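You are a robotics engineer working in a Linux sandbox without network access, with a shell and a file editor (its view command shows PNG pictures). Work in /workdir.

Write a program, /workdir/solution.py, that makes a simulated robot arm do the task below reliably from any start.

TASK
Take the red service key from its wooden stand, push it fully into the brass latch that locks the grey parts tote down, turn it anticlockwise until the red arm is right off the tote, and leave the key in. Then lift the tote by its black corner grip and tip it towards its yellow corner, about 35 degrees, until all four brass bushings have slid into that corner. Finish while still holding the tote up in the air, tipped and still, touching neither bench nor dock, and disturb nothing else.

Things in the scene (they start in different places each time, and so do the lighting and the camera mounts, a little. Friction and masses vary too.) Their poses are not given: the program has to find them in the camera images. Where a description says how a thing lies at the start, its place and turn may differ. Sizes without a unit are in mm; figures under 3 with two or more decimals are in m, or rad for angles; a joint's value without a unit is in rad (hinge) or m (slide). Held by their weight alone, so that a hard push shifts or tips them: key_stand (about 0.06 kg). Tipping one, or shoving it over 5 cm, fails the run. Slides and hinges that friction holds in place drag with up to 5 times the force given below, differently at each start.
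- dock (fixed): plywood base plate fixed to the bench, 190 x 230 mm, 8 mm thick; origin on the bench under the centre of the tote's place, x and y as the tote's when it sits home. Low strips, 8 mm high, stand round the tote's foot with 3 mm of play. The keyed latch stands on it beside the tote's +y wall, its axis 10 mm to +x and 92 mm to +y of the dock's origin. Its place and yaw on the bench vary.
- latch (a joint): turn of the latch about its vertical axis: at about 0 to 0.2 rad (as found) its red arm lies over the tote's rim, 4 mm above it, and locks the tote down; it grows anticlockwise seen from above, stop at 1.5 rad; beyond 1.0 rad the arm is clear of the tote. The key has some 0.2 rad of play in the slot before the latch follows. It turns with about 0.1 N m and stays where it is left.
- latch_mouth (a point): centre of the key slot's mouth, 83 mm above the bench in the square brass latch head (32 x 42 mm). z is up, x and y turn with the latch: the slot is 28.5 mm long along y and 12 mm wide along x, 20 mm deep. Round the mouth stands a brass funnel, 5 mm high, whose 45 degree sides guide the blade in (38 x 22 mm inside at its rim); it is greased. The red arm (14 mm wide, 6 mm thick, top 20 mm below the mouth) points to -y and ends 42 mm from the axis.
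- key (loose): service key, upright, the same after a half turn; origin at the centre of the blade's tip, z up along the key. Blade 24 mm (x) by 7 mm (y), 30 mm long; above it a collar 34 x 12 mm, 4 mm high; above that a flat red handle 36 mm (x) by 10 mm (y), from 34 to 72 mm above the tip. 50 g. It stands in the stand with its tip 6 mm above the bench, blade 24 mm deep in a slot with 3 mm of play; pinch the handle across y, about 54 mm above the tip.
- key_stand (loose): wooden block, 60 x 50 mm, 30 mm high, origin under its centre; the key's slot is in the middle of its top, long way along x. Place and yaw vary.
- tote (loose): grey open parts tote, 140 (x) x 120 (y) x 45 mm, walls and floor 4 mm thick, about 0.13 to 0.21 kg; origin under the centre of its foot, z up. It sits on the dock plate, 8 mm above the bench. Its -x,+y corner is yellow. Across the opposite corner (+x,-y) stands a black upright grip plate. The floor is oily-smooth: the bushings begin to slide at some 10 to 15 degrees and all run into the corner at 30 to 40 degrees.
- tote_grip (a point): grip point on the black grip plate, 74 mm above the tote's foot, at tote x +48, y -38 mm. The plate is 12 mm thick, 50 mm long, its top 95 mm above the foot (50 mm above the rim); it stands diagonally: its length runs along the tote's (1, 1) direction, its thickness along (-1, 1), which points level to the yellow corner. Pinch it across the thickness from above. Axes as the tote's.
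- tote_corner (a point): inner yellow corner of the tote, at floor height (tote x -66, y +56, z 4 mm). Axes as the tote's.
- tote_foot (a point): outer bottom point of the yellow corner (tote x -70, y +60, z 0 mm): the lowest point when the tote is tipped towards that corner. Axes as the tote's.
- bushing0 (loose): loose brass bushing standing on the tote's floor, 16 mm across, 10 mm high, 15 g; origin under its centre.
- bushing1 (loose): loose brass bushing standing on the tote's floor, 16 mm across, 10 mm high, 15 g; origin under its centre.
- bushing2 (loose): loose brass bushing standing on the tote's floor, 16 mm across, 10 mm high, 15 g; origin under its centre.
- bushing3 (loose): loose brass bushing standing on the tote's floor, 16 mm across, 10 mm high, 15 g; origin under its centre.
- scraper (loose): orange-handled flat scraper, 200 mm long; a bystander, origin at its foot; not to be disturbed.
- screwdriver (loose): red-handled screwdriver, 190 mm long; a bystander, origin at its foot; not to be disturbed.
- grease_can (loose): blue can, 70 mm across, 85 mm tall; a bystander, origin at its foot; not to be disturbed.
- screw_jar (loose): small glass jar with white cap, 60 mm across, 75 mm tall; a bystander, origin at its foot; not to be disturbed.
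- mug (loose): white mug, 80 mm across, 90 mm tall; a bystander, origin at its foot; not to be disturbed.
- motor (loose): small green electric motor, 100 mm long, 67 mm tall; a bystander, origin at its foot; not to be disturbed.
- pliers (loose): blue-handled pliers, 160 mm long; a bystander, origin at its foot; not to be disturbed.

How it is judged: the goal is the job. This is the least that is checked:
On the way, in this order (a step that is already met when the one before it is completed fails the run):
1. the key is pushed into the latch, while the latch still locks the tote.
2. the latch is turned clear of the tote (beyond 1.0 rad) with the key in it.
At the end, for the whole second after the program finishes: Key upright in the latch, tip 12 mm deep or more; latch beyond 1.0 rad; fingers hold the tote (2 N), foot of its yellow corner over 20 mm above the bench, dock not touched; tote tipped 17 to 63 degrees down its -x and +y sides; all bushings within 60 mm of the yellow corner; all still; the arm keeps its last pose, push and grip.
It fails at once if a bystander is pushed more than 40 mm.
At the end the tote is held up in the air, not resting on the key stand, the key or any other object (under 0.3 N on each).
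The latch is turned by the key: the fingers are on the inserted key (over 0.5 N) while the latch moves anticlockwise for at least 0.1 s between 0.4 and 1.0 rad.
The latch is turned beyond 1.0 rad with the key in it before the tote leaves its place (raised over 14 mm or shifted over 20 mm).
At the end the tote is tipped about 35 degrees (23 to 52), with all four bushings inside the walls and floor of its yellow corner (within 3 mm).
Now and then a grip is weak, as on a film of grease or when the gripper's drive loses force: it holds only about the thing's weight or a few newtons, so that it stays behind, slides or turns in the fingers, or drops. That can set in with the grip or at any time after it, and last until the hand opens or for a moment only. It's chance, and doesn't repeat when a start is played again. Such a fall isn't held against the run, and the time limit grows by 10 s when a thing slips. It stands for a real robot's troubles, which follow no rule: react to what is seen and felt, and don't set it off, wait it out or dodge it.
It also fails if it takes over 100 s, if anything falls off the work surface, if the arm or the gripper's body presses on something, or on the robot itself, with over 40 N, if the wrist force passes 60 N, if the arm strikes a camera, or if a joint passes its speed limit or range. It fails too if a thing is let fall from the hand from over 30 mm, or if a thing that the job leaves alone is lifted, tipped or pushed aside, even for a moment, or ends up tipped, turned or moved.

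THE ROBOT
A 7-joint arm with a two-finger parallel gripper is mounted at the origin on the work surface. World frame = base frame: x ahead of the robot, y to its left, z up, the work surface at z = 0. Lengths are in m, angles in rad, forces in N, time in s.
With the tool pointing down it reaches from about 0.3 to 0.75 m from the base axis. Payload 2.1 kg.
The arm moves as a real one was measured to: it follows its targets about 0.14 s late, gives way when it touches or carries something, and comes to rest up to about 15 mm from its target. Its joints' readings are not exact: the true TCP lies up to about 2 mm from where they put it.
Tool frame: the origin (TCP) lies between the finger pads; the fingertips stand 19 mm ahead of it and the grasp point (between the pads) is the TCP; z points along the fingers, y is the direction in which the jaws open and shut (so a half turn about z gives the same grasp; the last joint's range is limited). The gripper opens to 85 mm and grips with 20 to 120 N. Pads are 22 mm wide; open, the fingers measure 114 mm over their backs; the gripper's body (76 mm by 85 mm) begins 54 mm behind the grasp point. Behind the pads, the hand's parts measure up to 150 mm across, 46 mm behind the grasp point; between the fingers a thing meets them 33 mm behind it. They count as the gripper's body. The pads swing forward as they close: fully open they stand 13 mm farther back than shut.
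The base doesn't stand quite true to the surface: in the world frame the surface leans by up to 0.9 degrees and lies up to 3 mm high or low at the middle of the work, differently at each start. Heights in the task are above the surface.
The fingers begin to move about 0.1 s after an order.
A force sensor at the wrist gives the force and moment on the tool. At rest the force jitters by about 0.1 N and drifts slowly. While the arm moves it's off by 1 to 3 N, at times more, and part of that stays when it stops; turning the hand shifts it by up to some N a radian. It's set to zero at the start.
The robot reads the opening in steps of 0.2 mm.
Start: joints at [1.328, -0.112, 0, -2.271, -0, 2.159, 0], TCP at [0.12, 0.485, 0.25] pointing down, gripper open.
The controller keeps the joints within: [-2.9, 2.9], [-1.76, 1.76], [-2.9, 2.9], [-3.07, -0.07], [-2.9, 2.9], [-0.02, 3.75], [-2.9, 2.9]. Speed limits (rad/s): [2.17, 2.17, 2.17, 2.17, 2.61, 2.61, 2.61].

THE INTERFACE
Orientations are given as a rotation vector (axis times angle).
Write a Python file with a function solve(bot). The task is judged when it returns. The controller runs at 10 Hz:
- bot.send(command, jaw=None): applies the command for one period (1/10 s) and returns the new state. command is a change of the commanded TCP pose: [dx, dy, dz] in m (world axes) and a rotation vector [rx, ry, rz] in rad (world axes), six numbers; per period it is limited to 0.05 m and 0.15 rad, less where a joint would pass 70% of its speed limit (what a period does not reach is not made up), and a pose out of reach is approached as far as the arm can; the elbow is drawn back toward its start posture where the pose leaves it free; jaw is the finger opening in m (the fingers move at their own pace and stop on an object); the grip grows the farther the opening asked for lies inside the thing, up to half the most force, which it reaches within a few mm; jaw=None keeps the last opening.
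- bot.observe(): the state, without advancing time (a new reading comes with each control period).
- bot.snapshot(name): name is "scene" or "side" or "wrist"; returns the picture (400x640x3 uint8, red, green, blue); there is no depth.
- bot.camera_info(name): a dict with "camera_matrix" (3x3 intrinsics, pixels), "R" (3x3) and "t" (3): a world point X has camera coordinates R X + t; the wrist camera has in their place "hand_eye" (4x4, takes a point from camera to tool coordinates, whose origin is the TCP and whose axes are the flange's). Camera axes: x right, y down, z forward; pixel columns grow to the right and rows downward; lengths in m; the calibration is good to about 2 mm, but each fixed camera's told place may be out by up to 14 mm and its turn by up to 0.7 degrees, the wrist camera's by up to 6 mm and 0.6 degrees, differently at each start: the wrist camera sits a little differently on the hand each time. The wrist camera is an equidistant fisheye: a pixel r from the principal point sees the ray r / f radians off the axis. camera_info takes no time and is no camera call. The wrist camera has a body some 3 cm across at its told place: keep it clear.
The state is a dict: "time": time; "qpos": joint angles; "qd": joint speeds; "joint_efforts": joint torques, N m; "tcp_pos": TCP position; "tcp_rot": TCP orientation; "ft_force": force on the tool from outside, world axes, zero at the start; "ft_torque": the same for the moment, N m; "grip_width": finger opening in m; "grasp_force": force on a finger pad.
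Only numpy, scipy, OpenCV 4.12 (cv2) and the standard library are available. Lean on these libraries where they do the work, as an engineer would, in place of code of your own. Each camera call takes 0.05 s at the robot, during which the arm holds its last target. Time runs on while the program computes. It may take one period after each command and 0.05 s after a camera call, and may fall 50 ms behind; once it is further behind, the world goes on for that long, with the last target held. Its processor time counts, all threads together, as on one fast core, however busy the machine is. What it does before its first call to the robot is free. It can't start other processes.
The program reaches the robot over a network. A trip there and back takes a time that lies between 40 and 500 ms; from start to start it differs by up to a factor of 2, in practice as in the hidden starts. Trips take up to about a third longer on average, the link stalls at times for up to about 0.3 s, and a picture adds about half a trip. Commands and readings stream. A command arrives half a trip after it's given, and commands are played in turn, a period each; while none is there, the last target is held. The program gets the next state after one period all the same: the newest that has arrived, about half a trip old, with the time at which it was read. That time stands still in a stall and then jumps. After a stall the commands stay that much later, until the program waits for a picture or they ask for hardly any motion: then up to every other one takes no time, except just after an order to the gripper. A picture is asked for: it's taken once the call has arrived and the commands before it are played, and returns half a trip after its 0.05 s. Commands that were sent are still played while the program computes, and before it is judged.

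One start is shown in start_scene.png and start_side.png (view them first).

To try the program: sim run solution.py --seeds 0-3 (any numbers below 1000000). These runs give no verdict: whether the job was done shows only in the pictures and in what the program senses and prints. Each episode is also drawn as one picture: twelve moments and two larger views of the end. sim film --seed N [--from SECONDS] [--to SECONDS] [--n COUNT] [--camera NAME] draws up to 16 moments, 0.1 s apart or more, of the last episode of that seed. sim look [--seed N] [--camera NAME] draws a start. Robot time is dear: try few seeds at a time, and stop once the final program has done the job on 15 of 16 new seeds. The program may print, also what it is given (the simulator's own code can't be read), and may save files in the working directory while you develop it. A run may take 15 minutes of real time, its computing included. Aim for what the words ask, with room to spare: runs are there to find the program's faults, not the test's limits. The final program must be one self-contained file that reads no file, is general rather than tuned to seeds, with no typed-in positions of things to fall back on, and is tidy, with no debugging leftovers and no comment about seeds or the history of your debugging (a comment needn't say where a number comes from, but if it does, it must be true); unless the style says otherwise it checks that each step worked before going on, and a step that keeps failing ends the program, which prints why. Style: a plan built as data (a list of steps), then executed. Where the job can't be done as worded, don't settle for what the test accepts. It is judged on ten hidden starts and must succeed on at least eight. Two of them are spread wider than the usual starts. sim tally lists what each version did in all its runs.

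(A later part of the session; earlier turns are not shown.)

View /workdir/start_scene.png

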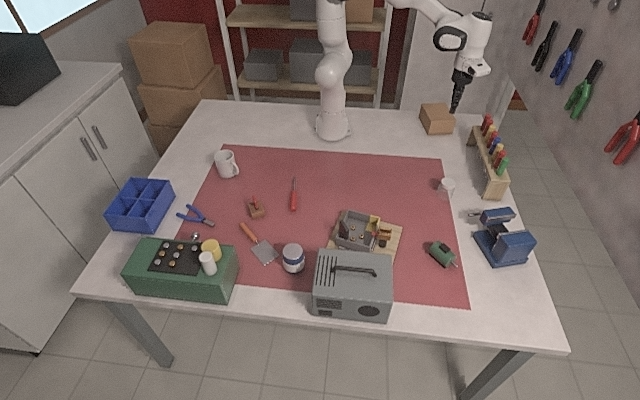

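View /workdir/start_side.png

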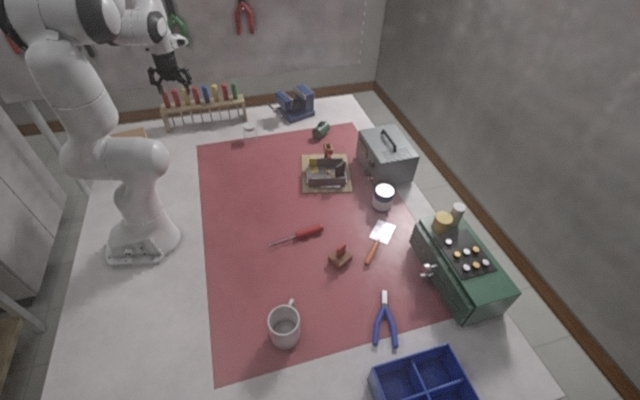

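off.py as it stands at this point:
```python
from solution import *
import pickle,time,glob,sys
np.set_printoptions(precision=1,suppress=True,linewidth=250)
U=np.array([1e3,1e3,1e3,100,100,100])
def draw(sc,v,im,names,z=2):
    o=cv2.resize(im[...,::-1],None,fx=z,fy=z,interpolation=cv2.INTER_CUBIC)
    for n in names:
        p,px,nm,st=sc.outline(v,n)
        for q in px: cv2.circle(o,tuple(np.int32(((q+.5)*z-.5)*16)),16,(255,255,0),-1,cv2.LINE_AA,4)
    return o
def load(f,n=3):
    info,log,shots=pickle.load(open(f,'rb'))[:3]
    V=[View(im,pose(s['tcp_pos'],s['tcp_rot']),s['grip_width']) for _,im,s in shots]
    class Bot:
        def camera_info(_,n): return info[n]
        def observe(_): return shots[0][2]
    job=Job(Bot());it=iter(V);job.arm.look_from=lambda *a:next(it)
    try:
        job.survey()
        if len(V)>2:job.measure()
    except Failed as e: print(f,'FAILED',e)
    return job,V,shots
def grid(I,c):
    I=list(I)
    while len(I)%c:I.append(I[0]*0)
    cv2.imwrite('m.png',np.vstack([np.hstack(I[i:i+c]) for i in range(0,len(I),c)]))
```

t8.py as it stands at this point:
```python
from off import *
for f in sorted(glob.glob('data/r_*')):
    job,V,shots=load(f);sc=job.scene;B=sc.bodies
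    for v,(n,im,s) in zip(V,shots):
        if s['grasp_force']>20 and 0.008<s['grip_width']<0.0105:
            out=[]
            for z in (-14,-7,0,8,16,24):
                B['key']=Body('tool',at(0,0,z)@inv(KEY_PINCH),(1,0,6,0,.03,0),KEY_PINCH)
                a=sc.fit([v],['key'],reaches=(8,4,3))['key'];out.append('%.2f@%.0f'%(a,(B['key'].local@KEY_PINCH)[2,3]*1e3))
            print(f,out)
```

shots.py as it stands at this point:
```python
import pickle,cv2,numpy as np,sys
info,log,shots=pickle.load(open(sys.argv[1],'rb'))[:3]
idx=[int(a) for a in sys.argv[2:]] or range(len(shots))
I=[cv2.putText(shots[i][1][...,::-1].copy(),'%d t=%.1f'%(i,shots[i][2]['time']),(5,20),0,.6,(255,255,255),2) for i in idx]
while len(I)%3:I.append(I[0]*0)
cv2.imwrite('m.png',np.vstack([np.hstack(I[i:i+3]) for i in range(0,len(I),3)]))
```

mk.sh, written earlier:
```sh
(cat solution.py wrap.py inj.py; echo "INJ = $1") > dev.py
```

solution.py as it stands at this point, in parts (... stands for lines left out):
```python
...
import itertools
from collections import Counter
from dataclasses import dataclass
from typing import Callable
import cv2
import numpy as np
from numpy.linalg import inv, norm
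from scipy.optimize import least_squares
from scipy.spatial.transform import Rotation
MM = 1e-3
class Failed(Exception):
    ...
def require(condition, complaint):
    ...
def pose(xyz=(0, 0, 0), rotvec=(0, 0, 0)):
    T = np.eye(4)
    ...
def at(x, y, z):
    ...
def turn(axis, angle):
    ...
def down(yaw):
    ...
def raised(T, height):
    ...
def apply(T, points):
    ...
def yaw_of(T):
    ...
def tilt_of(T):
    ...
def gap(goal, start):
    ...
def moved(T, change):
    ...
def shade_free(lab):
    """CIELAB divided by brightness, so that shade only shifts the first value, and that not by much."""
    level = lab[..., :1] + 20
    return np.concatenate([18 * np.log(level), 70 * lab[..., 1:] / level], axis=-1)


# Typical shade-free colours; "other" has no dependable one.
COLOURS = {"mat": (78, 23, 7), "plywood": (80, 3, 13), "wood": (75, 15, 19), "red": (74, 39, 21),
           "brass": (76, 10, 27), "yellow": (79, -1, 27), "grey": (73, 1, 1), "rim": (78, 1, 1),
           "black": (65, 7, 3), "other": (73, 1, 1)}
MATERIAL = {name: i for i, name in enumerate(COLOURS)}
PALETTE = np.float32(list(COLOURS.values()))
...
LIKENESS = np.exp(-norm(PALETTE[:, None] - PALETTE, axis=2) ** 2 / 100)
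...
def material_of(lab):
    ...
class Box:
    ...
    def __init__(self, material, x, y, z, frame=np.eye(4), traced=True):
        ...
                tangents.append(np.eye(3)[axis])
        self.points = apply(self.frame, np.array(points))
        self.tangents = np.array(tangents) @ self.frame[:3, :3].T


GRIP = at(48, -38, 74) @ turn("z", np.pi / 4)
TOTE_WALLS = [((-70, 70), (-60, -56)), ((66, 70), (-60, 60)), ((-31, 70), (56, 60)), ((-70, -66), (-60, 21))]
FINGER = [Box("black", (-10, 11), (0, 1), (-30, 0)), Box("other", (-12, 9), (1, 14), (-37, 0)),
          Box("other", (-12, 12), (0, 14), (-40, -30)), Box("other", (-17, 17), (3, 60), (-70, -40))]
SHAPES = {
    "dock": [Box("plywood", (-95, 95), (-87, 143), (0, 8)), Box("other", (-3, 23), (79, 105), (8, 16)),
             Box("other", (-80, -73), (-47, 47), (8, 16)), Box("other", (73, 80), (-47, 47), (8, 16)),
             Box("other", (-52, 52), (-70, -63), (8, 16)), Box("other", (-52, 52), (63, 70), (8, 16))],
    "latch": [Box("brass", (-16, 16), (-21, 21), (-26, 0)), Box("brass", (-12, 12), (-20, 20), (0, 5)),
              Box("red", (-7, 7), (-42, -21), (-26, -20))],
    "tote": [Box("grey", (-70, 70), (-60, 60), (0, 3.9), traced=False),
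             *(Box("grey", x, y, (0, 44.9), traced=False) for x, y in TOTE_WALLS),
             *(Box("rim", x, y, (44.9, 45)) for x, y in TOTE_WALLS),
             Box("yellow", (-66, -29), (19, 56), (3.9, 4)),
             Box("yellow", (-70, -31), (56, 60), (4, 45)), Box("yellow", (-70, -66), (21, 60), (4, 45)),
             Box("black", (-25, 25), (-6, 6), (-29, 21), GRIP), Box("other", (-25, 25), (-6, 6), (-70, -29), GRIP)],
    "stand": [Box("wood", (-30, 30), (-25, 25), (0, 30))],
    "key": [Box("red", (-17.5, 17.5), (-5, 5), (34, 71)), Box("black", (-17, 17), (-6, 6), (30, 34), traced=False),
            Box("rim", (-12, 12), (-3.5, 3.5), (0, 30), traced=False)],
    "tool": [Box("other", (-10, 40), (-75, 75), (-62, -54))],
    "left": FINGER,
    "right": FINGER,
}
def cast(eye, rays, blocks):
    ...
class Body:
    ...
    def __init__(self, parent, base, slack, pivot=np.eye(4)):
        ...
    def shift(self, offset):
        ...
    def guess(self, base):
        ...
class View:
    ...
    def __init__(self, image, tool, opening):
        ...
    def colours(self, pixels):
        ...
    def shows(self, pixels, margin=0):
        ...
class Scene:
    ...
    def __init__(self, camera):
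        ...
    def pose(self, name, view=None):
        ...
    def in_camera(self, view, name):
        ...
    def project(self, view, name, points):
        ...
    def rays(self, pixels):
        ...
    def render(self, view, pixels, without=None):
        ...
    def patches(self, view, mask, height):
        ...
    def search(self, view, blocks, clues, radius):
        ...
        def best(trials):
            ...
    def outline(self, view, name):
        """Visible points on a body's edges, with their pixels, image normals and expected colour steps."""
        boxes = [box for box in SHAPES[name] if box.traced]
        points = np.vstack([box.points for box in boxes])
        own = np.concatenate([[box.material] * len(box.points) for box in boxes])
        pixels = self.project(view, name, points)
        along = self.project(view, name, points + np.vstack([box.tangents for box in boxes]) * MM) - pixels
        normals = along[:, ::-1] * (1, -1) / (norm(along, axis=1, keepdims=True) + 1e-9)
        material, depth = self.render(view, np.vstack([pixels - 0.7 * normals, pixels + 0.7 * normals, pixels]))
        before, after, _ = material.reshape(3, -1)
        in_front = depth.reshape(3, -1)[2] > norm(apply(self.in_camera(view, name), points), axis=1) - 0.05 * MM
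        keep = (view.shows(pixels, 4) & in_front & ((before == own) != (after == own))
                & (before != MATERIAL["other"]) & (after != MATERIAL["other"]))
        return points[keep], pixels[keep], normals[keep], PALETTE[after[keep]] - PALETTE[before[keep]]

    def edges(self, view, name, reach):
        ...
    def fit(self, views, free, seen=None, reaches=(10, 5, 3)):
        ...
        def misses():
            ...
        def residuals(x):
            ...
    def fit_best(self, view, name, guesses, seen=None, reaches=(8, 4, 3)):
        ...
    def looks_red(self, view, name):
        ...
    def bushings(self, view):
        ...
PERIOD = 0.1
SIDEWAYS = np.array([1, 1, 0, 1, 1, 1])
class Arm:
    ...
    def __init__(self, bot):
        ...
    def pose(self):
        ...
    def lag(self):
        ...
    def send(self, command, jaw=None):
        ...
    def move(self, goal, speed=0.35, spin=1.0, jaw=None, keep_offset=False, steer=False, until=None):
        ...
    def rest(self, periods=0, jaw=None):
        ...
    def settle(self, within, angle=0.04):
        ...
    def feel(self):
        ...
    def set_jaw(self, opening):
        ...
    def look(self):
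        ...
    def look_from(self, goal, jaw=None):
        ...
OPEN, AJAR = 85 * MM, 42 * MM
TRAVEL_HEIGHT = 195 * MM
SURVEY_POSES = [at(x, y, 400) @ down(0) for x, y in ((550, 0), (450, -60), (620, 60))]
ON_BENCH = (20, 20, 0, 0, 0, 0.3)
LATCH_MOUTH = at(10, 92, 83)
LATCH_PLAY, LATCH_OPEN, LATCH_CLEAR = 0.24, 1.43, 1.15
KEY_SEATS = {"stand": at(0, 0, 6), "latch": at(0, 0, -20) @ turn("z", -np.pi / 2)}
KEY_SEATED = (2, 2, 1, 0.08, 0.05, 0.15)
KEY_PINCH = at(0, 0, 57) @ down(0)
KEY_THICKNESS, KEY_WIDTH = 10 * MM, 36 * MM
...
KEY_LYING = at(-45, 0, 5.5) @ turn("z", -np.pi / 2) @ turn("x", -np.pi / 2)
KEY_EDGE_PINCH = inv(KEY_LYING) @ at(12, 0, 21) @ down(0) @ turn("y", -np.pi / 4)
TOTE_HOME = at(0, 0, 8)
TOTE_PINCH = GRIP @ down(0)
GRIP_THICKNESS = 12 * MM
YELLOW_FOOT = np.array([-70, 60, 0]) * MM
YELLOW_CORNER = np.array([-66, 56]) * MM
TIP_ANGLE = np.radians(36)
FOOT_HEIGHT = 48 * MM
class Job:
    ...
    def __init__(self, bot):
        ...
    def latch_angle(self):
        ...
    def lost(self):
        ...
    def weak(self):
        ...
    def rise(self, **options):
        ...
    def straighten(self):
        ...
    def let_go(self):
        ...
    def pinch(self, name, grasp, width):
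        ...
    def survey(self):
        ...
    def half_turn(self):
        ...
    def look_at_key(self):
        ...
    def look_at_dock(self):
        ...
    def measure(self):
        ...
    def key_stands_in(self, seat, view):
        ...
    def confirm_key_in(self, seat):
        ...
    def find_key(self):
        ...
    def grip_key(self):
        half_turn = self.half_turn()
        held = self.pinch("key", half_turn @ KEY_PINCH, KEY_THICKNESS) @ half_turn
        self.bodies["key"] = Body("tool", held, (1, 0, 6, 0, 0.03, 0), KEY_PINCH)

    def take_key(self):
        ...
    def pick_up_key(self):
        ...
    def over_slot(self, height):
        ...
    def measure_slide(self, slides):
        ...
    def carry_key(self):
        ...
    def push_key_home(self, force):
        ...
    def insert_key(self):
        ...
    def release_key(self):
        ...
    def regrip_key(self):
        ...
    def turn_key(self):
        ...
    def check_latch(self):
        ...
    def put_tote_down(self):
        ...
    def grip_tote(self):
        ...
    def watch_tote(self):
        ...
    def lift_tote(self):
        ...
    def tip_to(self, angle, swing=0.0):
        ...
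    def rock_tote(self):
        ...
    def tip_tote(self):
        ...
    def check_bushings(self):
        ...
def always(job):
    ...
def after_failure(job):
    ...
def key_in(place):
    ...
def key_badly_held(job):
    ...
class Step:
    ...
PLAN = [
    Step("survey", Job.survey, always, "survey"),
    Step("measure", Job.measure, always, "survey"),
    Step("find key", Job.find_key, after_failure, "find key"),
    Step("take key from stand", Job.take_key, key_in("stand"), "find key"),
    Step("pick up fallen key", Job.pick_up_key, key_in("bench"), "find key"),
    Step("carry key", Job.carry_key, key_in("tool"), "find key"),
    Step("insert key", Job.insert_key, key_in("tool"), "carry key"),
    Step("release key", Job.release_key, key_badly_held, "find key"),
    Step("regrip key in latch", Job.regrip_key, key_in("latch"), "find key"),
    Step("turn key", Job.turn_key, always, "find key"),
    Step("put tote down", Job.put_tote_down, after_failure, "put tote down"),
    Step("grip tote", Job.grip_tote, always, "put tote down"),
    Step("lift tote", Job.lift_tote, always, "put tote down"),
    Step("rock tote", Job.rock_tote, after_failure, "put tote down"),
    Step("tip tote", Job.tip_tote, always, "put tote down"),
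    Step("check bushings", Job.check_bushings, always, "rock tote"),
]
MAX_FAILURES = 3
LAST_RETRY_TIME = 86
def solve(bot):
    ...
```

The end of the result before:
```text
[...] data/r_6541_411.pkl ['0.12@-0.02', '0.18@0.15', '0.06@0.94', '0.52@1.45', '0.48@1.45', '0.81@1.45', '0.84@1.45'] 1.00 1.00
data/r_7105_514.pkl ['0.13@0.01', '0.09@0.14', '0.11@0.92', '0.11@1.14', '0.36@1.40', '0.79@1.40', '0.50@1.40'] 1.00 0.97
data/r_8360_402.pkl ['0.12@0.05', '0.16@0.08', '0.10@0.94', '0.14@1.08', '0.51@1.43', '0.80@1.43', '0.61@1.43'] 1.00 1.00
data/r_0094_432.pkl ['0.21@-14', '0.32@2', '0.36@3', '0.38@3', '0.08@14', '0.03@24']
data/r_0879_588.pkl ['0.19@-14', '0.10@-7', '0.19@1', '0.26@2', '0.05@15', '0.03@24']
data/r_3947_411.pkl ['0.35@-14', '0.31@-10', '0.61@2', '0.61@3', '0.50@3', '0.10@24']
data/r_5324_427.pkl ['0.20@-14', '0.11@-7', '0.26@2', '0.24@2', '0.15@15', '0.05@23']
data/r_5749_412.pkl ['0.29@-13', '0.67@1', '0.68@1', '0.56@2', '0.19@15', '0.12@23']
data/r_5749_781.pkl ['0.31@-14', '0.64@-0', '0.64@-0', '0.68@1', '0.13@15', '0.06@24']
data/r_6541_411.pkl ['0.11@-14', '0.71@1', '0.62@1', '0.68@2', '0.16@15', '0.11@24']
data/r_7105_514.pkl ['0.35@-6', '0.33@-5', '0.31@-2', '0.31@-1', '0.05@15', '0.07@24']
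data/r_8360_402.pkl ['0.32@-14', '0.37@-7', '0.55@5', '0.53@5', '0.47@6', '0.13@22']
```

```bash
cd /workdir; python3 - <<'E'
s=open('solution.py').read()
s=s.replace('''           "black": (65, 7, 3), "other": (73, 1, 1)}''','''           "black": (65, 7, 3), "pad": (65, 8, 3), "other": (73, 1, 1)}''')
s=s.replace('FINGER = [Box("black",','FINGER = [Box("pad",')
s=s.replace('''        keep = (view.shows(pixels, 4) & in_front & ((before == own) != (after == own))
                & (before != MATERIAL["other"]) & (after != MATERIAL["other"]))
''','''        beside = np.where(before == own, after, before)
        keep = (view.shows(pixels, 4) & in_front & ((before == own) != (after == own))
                & (beside != MATERIAL["other"]) & (beside != MATERIAL["pad"]))
''')
open('solution.py','w').write(s)
E
cat > t8.py <<'E'
from off import *
O=[]
for f in sorted(glob.glob('data/r_*')):
    job,V,shots=load(f);sc=job.scene;B=sc.bodies
    for v,(n,im,s) in zip(V,shots):
        if s['grasp_force']>20 and 0.008<s['grip_width']<0.0105:
            out=[]
            for z in (-14,-7,0,8,16,24):
                B['key']=Body('tool',at(0,0,z)@inv(KEY_PINCH),(1,0,6,0,.03,0),KEY_PINCH)
                a=sc.fit([v],['key'],reaches=(8,4,3))['key'];out.append('%.2f@%.0f'%(a,(B['key'].local@KEY_PINCH)[2,3]*1e3))
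            B['key']=Body('tool',inv(KEY_PINCH),(1,0,6,0,.03,0),KEY_PINCH)
            print(f,out,len(sc.outline(v,'key')[0]))
            c=sc.project(v,'tool',np.zeros((1,3)))[0].astype(int)
            o=draw(sc,v,im,['key'],5);O.append(o[c[1]*5-450:c[1]*5+350,c[0]*5-100:c[0]*5+100])
grid(O,9)
E
python3 t8.py
```

View /workdir/m.png

```text
data/r_0094_432.pkl ['0.13@-14', '0.38@2', '0.36@3', '0.37@3', '0.09@12', '0.03@24'] 26
data/r_0879_588.pkl ['0.12@-14', '0.00@-7', '0.20@1', '0.20@2', '0.00@16', '0.03@23'] 24
data/r_3947_411.pkl ['0.25@-14', '0.15@-10', '0.56@2', '0.52@3', '0.48@3', '0.08@24'] 25
data/r_5324_427.pkl ['0.10@-14', '0.07@-7', '0.29@2', '0.30@2', '0.17@16', '0.11@23'] 28
data/r_5749_412.pkl ['0.40@-12', '0.50@-0', '0.57@1', '0.58@1', '0.17@15', '0.10@23'] 25
data/r_5749_781.pkl ['0.31@-14', '0.64@-0', '0.68@0', '0.68@0', '0.17@15', '0.16@24'] 25
data/r_6541_411.pkl ['0.46@-3', '0.62@-0', '0.62@2', '0.67@2', '0.20@15', '0.11@24'] 23
data/r_7105_514.pkl ['0.24@-6', '0.33@-5', '0.40@-2', '0.38@-1', '0.05@15', '0.04@24'] 26
data/r_8360_402.pkl ['0.29@-14', '0.25@-7', '0.42@4', '0.45@5', '0.50@6', '0.14@23'] 29
```

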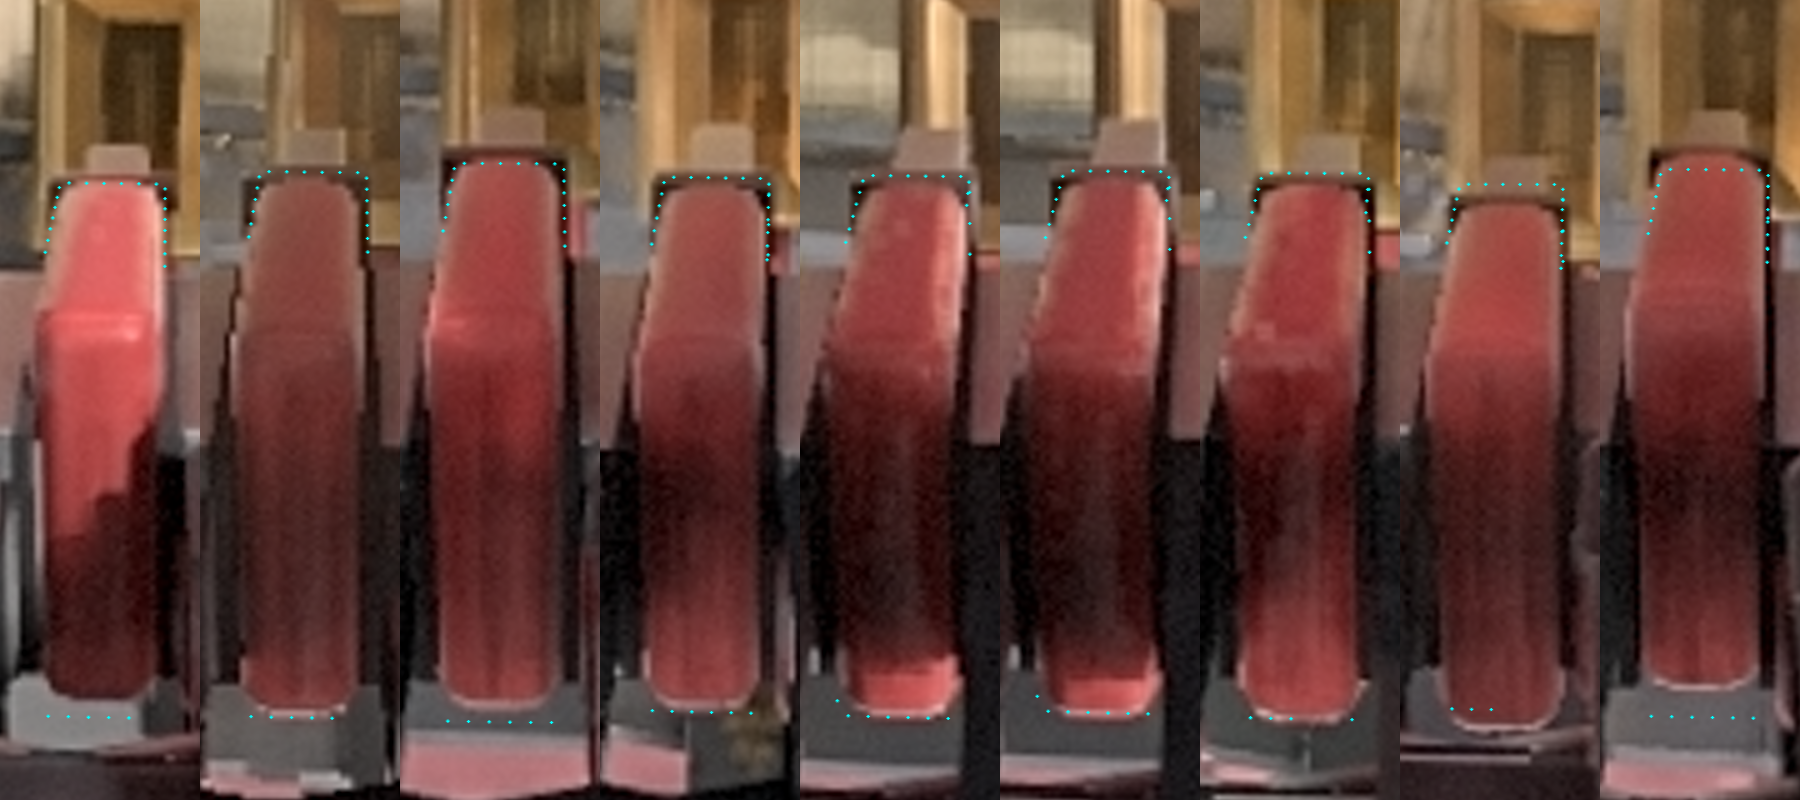

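```bash
cd /workdir; sed -i 's/(1,0,6,0,.03,0)/(3,0,5,0,.01,0)/g; s/%.2f@%.0f.%(a,/%.2f@%.0f,%.0f'"'"'%(a,(B["key"].local@KEY_PINCH)[0,3]*1e3,/' t8.py; python3 t8.py; sed -i 's/held, (1, 0, 6, 0, 0.03, 0), KEY_PINCH/held, (3, 0, 5, 0, 0.01, 0), KEY_PINCH/' solution.py; sh mk.sh "('tip tote', 36, 0.02, 3)"; sim run dev.py --seeds 9;  sh mk.sh "('carry key', 5, 0.016, 2)"; sim run dev.py --seeds 8
```

```text
data/r_0094_432.pkl ['0.07@1,-14', '0.22@-2,-5', '0.43@-0,2', '0.37@0,3', '0.26@3,12', '0.03@-0,24'] 26
data/r_0879_588.pkl ['0.18@1,-14', '0.00@0,-7', '0.23@-0,1', '0.21@1,3', '0.00@0,16', '0.03@-0,24'] 24
data/r_3947_411.pkl ['0.24@1,-14', '0.21@-0,-9', '0.57@-1,1', '0.54@-1,2', '0.27@2,12', '0.10@-2,23'] 25
data/r_5324_427.pkl ['0.05@1,-14', '0.11@-1,-7', '0.25@0,2', '0.30@1,3', '0.14@-2,16', '0.07@-1,23'] 28
data/r_5749_412.pkl ['0.37@-2,-9', '0.58@-1,-0', '0.61@0,1', '0.62@1,2', '0.21@-1,15', '0.13@-1,24'] 25
data/r_5749_781.pkl ['0.31@1,-14', '0.71@-1,-1', '0.67@-1,-1', '0.68@-0,0', '0.17@-1,15', '0.13@-1,24'] 25
data/r_6541_411.pkl ['0.30@-2,-8', '0.75@0,0', '0.62@1,2', '0.61@1,3', '0.21@-0,15', '0.20@-0,24'] 23
data/r_7105_514.pkl ['0.26@-2,-11', '0.32@-1,-7', '0.40@1,-1', '0.36@2,2', '0.07@-0,15', '0.07@-1,25'] 26
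data/r_8360_402.pkl ['0.29@-0,-14', '0.25@-0,-7', '0.47@-1,3', '0.47@-1,5', '0.25@1,11', '0.07@-0,23'] 29
seed 9: ran (62.13 s, 1.77 s of it while the program computed)
  peaks (forces smoothed over 0.04 s; joint_speed as a share of its limit): {'wrist_N': 15.8, 'joint_speed': 0.59}
  printed:
       fit {'dock': 1.0, 'left': 0.31, 'right': 0.19} dock[ 1.3 -0.5  0.   0.   0.   0.3] camera[-1.7  1.1 -1.4 -0.1 -0.  -0. ]
       best stand 0.85 [ -51.7 -314.     0.    -0.    -0.  -293.5]
      4.3 s  survey: done
       fit {'dock': 0.89, 'latch': 0.72, 'tote': 0.79, 'stand': 0.91, 'key': 0.58, 'left': 0.71, 'right': 0.71} dock[ 1.6 -4.   0.   0.   0.   1. ] latch[-0.2 -0.2  0.   0.   0.   1.6] tote[-1.3  0.1  0.   0.   0.   0.1] stand[ 13.3  16.8   0.    0.    0.  -61.1] key[ 0.7 -0.3  0.   0.5 -0.2 -5.7] camera[-1.9 -0.2  1.7 -0.3 -0.4 -1.1] bench[ 0.   0.  -2.3 -0.3  1.9  0. ]
     11.3 s  measure: done
     17.1 s  take key from stand: done
       best key 0.31 [-0.2  0.   1.7  0.   0.2 -0. ]
     21.2 s  carry key: done
       push 11.8 [ 3.7  1.7 -2.1  0.2  0.9 -0.2]
     25.3 s  insert key: done
       best latch 0.63 [ 10.5  91.7  83.    0.    0.  141.8]
       fit {'tote': 0.83} tote[ 0.  -1.4  0.   0.   0.  -0.1]
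       fit {'key': 0.34} key[-0.  -0.1 -0.3  0.1  0.5 10.1]
       red key 0.92 latch 1.42
       red latch 0.97 latch 1.42
     32.6 s  turn key: done
     36.7 s  grip tote: done
       best tote 0.62 [-1.6  0.4  1.1  1.3  0.7 -0.7]
     38.9 s  lift tote: done
    INJECT
     43.3 s  tip tote: FAILED, the grip on the tote gave way
       best tote 0.9 [ 20.1 -42.9  16.6   0.5  -0.1 -21.3]
     48.9 s  put tote down: done
     53.1 s  grip tote: done
       best tote 0.69 [-0.9  0.3  2.9  1.4  0.  -1.1]
     55.4 s  lift tote: done
       best tote 0.54 [-1.1  0.3  3.3  1.6  0.2 -0.9]
    tote tipped 36 degrees, its foot 48 mm above the bench
     60.6 s  tip tote: done
    bushings at [12. 26. 26. 28.] mm from the yellow corner
     60.6 s  check bushings: done
    The job is done.
    data/r_0879_549.pkl
seed 9 drawn, picture: /workdir/pics/film_29_9.png
1 run
seed 8: ran (88.68 s, 1.36 s of it while the program computed)
  peaks (forces smoothed over 0.04 s; joint_speed as a share of its limit): {'wrist_N': 9.93, 'joint_speed': 0.7}
  printed:
       fit {'dock': 0.99, 'left': 1.0, 'right': 0.62} dock[2.6 2.6 0.  0.  0.  4.6] camera[ 2.5 -0.9  0.7 -0.   0.2 -0.1]
       best stand 0.91 [-100.7 -176.6    0.     0.     0.   304.8]
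      4.4 s  survey: done
       fit {'dock': 0.88, 'latch': 0.93, 'tote': 0.69, 'stand': 0.91, 'key': 0.81, 'left': 0.94, 'right': 0.81} dock[-1.7 -3.1  0.   0.   0.   5.4] latch[ 0.1 -0.1  0.   0.   0.  -5.3] tote[ 0.2 -0.   0.   0.   0.  -0. ] stand[  9.1   8.9   0.    0.    0.  -48.6] key[ 0.1 -0.6  0.   0.2 -0.2 -5.2] camera[ 3.4 -1.   1.4  0.3 -1.  -1.3] bench[ 0.   0.  -3.   0.2  1.3  0. ]
     11.0 s  measure: done
     17.2 s  take key from stand: done
    INJECT
     19.5 s  carry key: FAILED, the key fell
       fit {'key': 0.14, 'stand': 0.99} key[-1.4 -1.4 -0.2  8.7 -3.2 -9. ] stand[  8.6  10.2   0.    0.    0.  -48.7]
       fit {'key': 0.03} key[ 0.3  0.3 -0.  -3.2  1.4  1.8]
       fit {'key': 0.85} key[ 1.3  2.4 -2.1 -0.4 -1.7  0. ]
       red key 1.0 latch 0.05
     23.3 s  find key: done
       fit {'key': 0.87} key[ 2.   0.5 -1.6 -0.5 -2.6  0.4]
     41.5 s  pick up fallen key: done
       best key 0.53 [-29.7  -0.   55.3 176.3 176.3  72.5]
     44.1 s  carry key: done
       push 5.8 [ 5.3  0.3 -1.3  0.  -2.5 -0.7]
     50.3 s  insert key: done
       fit {'key': 0.47} key[-0.3  0.3 -0.1 -2.3 -1.3 -4.3]
       red key 0.67 latch 0.05
     58.9 s  release key: done
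       push 9.0 [ 3.5  2.1 -0.4 -1.6  1.4 -4.2]
     67.2 s  regrip key in latch: done
       best latch 0.68 [ 11.   91.8  83.    0.    0.  139.2]
       fit {'tote': 0.8} tote[ 2.2 -1.   0.   0.   0.  -0.2]
       fit {'key': 0.67} key[ 2.3 -0.1 -0.4  1.3 -0.2  5.7]
       red key 1.0 latch 1.39
       red latch 0.9 latch 1.39
     74.5 s  turn key: done
     80.2 s  grip tote: done
       best tote 0.67 [ 0.2 -0.4  2.3  1.2  1.1 -0.2]
     82.4 s  lift tote: done
       best tote 0.59 [ 0.2 -0.3  2.2  1.1  0.8 -0.1]
    tote tipped 36 degrees, its foot 48 mm above the bench
     87.1 s  tip tote: done
    bushings at [19. 23. 39. 55.] mm from the yellow corner
     87.1 s  check bushings: done
    The job is done.
    data/r_9768_816.pkl
seed 8 drawn, picture: /workdir/pics/film_30_8.png
1 run
```

View /workdir/pics/film_30_8.png

```bash
cd /workdir; python3 shots.py data/r_0879_549.pkl 5 6 8; cp m.png m2.png; python3 shots.py data/r_9768_816.pkl 3 5 6 7 8 9; python3 -c "
import pickle,numpy as np
l=pickle.load(open('data/r_9768_816.pkl','rb'))[1]
for c,j,s in l[::12]:
  if 36<s['time']<88:print(round(s['time'],1),s['qpos'].round(2),np.abs(s['qd']).max().round(2))"
```

View /workdir/m.png

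View /workdir/m2.png

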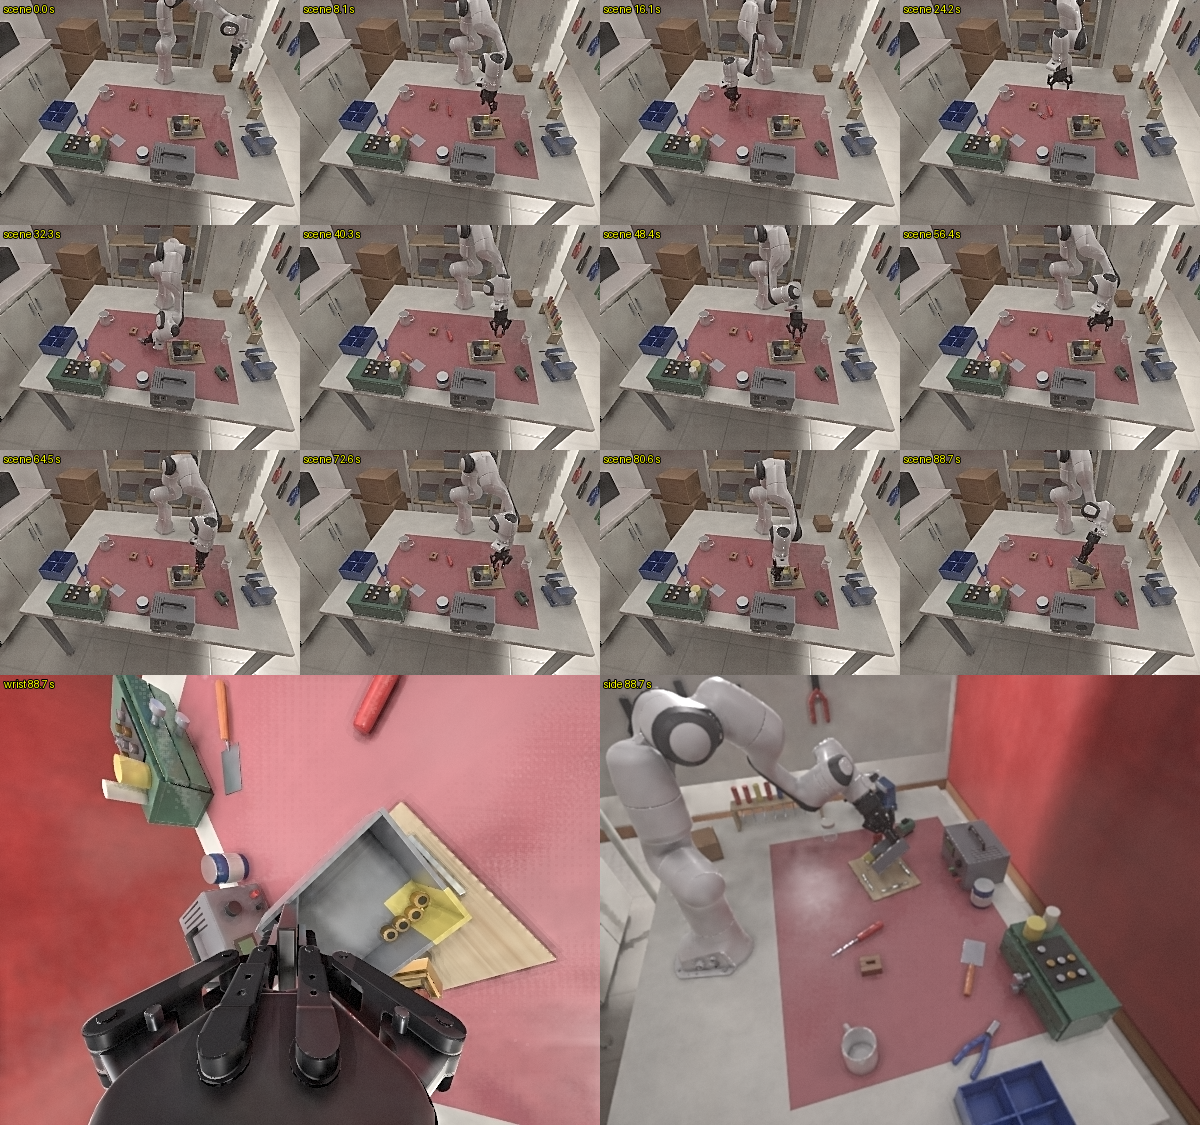

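```text
36.6 [ 0.   -0.03 -0.17 -2.34 -0.03  2.3  -1.17] 0.06
37.8 [-0.04 -0.03 -0.05 -2.35 -0.02  2.3  -1.01] 1.16
39.0 [ 0.29  0.19  0.18 -2.09 -0.03  2.28  0.23] 0.06
40.2 [ 0.37  0.11  0.1  -2.32 -0.17  2.72  0.36] 0.41
41.5 [ 0.46  0.08 -0.12 -2.41 -1.58  3.1   1.64] 1.68
42.6 [ 0.42  0.08 -0.05 -2.35 -2.01  3.06  2.1 ] 0.08
44.4 [ 0.33  0.08  0.03 -2.35 -2.01  3.06  2.1 ] 0.0
45.6 [ 0.28  0.12  0.11 -2.34 -2.19  3.01  2.29] 0.23
46.8 [ 0.17  0.16  0.23 -2.32 -2.25  2.98  2.35] 0.07
48.0 [ 0.11  0.17  0.29 -2.32 -2.26  2.96  2.35] 0.06
49.2 [ 0.04  0.25  0.38 -2.31 -2.35  2.89  2.42] 0.07
50.3 [-0.02  0.26  0.44 -2.31 -2.36  2.86  2.42] 0.04
51.6 [-0.05  0.26  0.47 -2.31 -2.36  2.86  2.42] 0.02
52.8 [-0.02  0.11  0.37 -2.35 -1.65  3.06  1.72] 1.71
54.0 [ 0.07  0.07  0.41 -2.29 -0.18  2.57  0.38] 0.65
55.2 [ 0.21  0.16  0.27 -2.12 -0.1   2.32  0.3 ] 0.1
56.3 [ 0.3   0.16  0.17 -2.11 -0.07  2.32  0.31] 0.31
57.6 [ 0.43  0.19  0.02 -2.02 -0.07  2.22  1.37] 0.94
59.2 [ 0.46  0.22 -0.02 -1.97 -0.06  2.17  1.77] 0.01
60.4 [ 0.49  0.3  -0.02 -1.94 -0.05  2.19  1.86] 0.03
61.6 [ 0.48  0.38 -0.02 -1.97  0.    2.32  1.85] 0.03
62.8 [ 0.48  0.38 -0.01 -1.98  0.01  2.32  1.82] 0.0
64.0 [ 0.47  0.38 -0.01 -1.98  0.01  2.33  1.82] 0.0
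65.2 [ 0.47  0.38 -0.01 -1.98  0.01  2.33  1.82] 0.0
66.4 [ 0.47  0.38 -0.01 -1.98  0.01  2.33  1.82] 0.02
67.6 [ 0.47  0.38 -0.01 -1.98  0.01  2.34  1.81] 0.12
68.8 [ 0.42  0.36  0.05 -2.02 -0.05  2.37  1.23] 0.61
70.0 [ 0.36  0.35  0.12 -2.05 -0.09  2.41  0.46] 0.62
71.2 [ 0.37  0.34  0.11 -2.06 -0.1   2.42  0.28] 0.3
72.4 [ 0.43  0.35  0.04 -2.06 -0.09  2.43  0.45] 0.02
73.6 [ 0.39  0.26  0.02 -1.97 -0.03  2.27 -0.  ] 1.09
75.4 [ 0.27  0.34  0.02 -1.93  0.    2.3  -0.53] 1.17
76.5 [ 0.2   0.38  0.03 -1.96  0.01  2.35 -0.76] 0.06
77.7 [ 0.21  0.47  0.03 -1.96  0.01  2.41 -0.76] 0.0
79.0 [ 0.22  0.47  0.02 -1.96  0.01  2.42 -0.76] 0.04
80.2 [ 0.23  0.48  0.01 -1.95  0.    2.42 -0.76] 0.0
81.4 [ 0.23  0.45  0.01 -1.92  0.    2.37 -0.76] 0.12
83.2 [ 0.24  0.42  0.   -1.92 -0.02  2.34 -0.75] 0.13
84.4 [ 0.42  0.26 -0.11 -2.13 -0.43  2.54 -0.36] 0.51
85.6 [ 0.54  0.14 -0.16 -2.26 -0.97  2.55  0.14] 0.1
```

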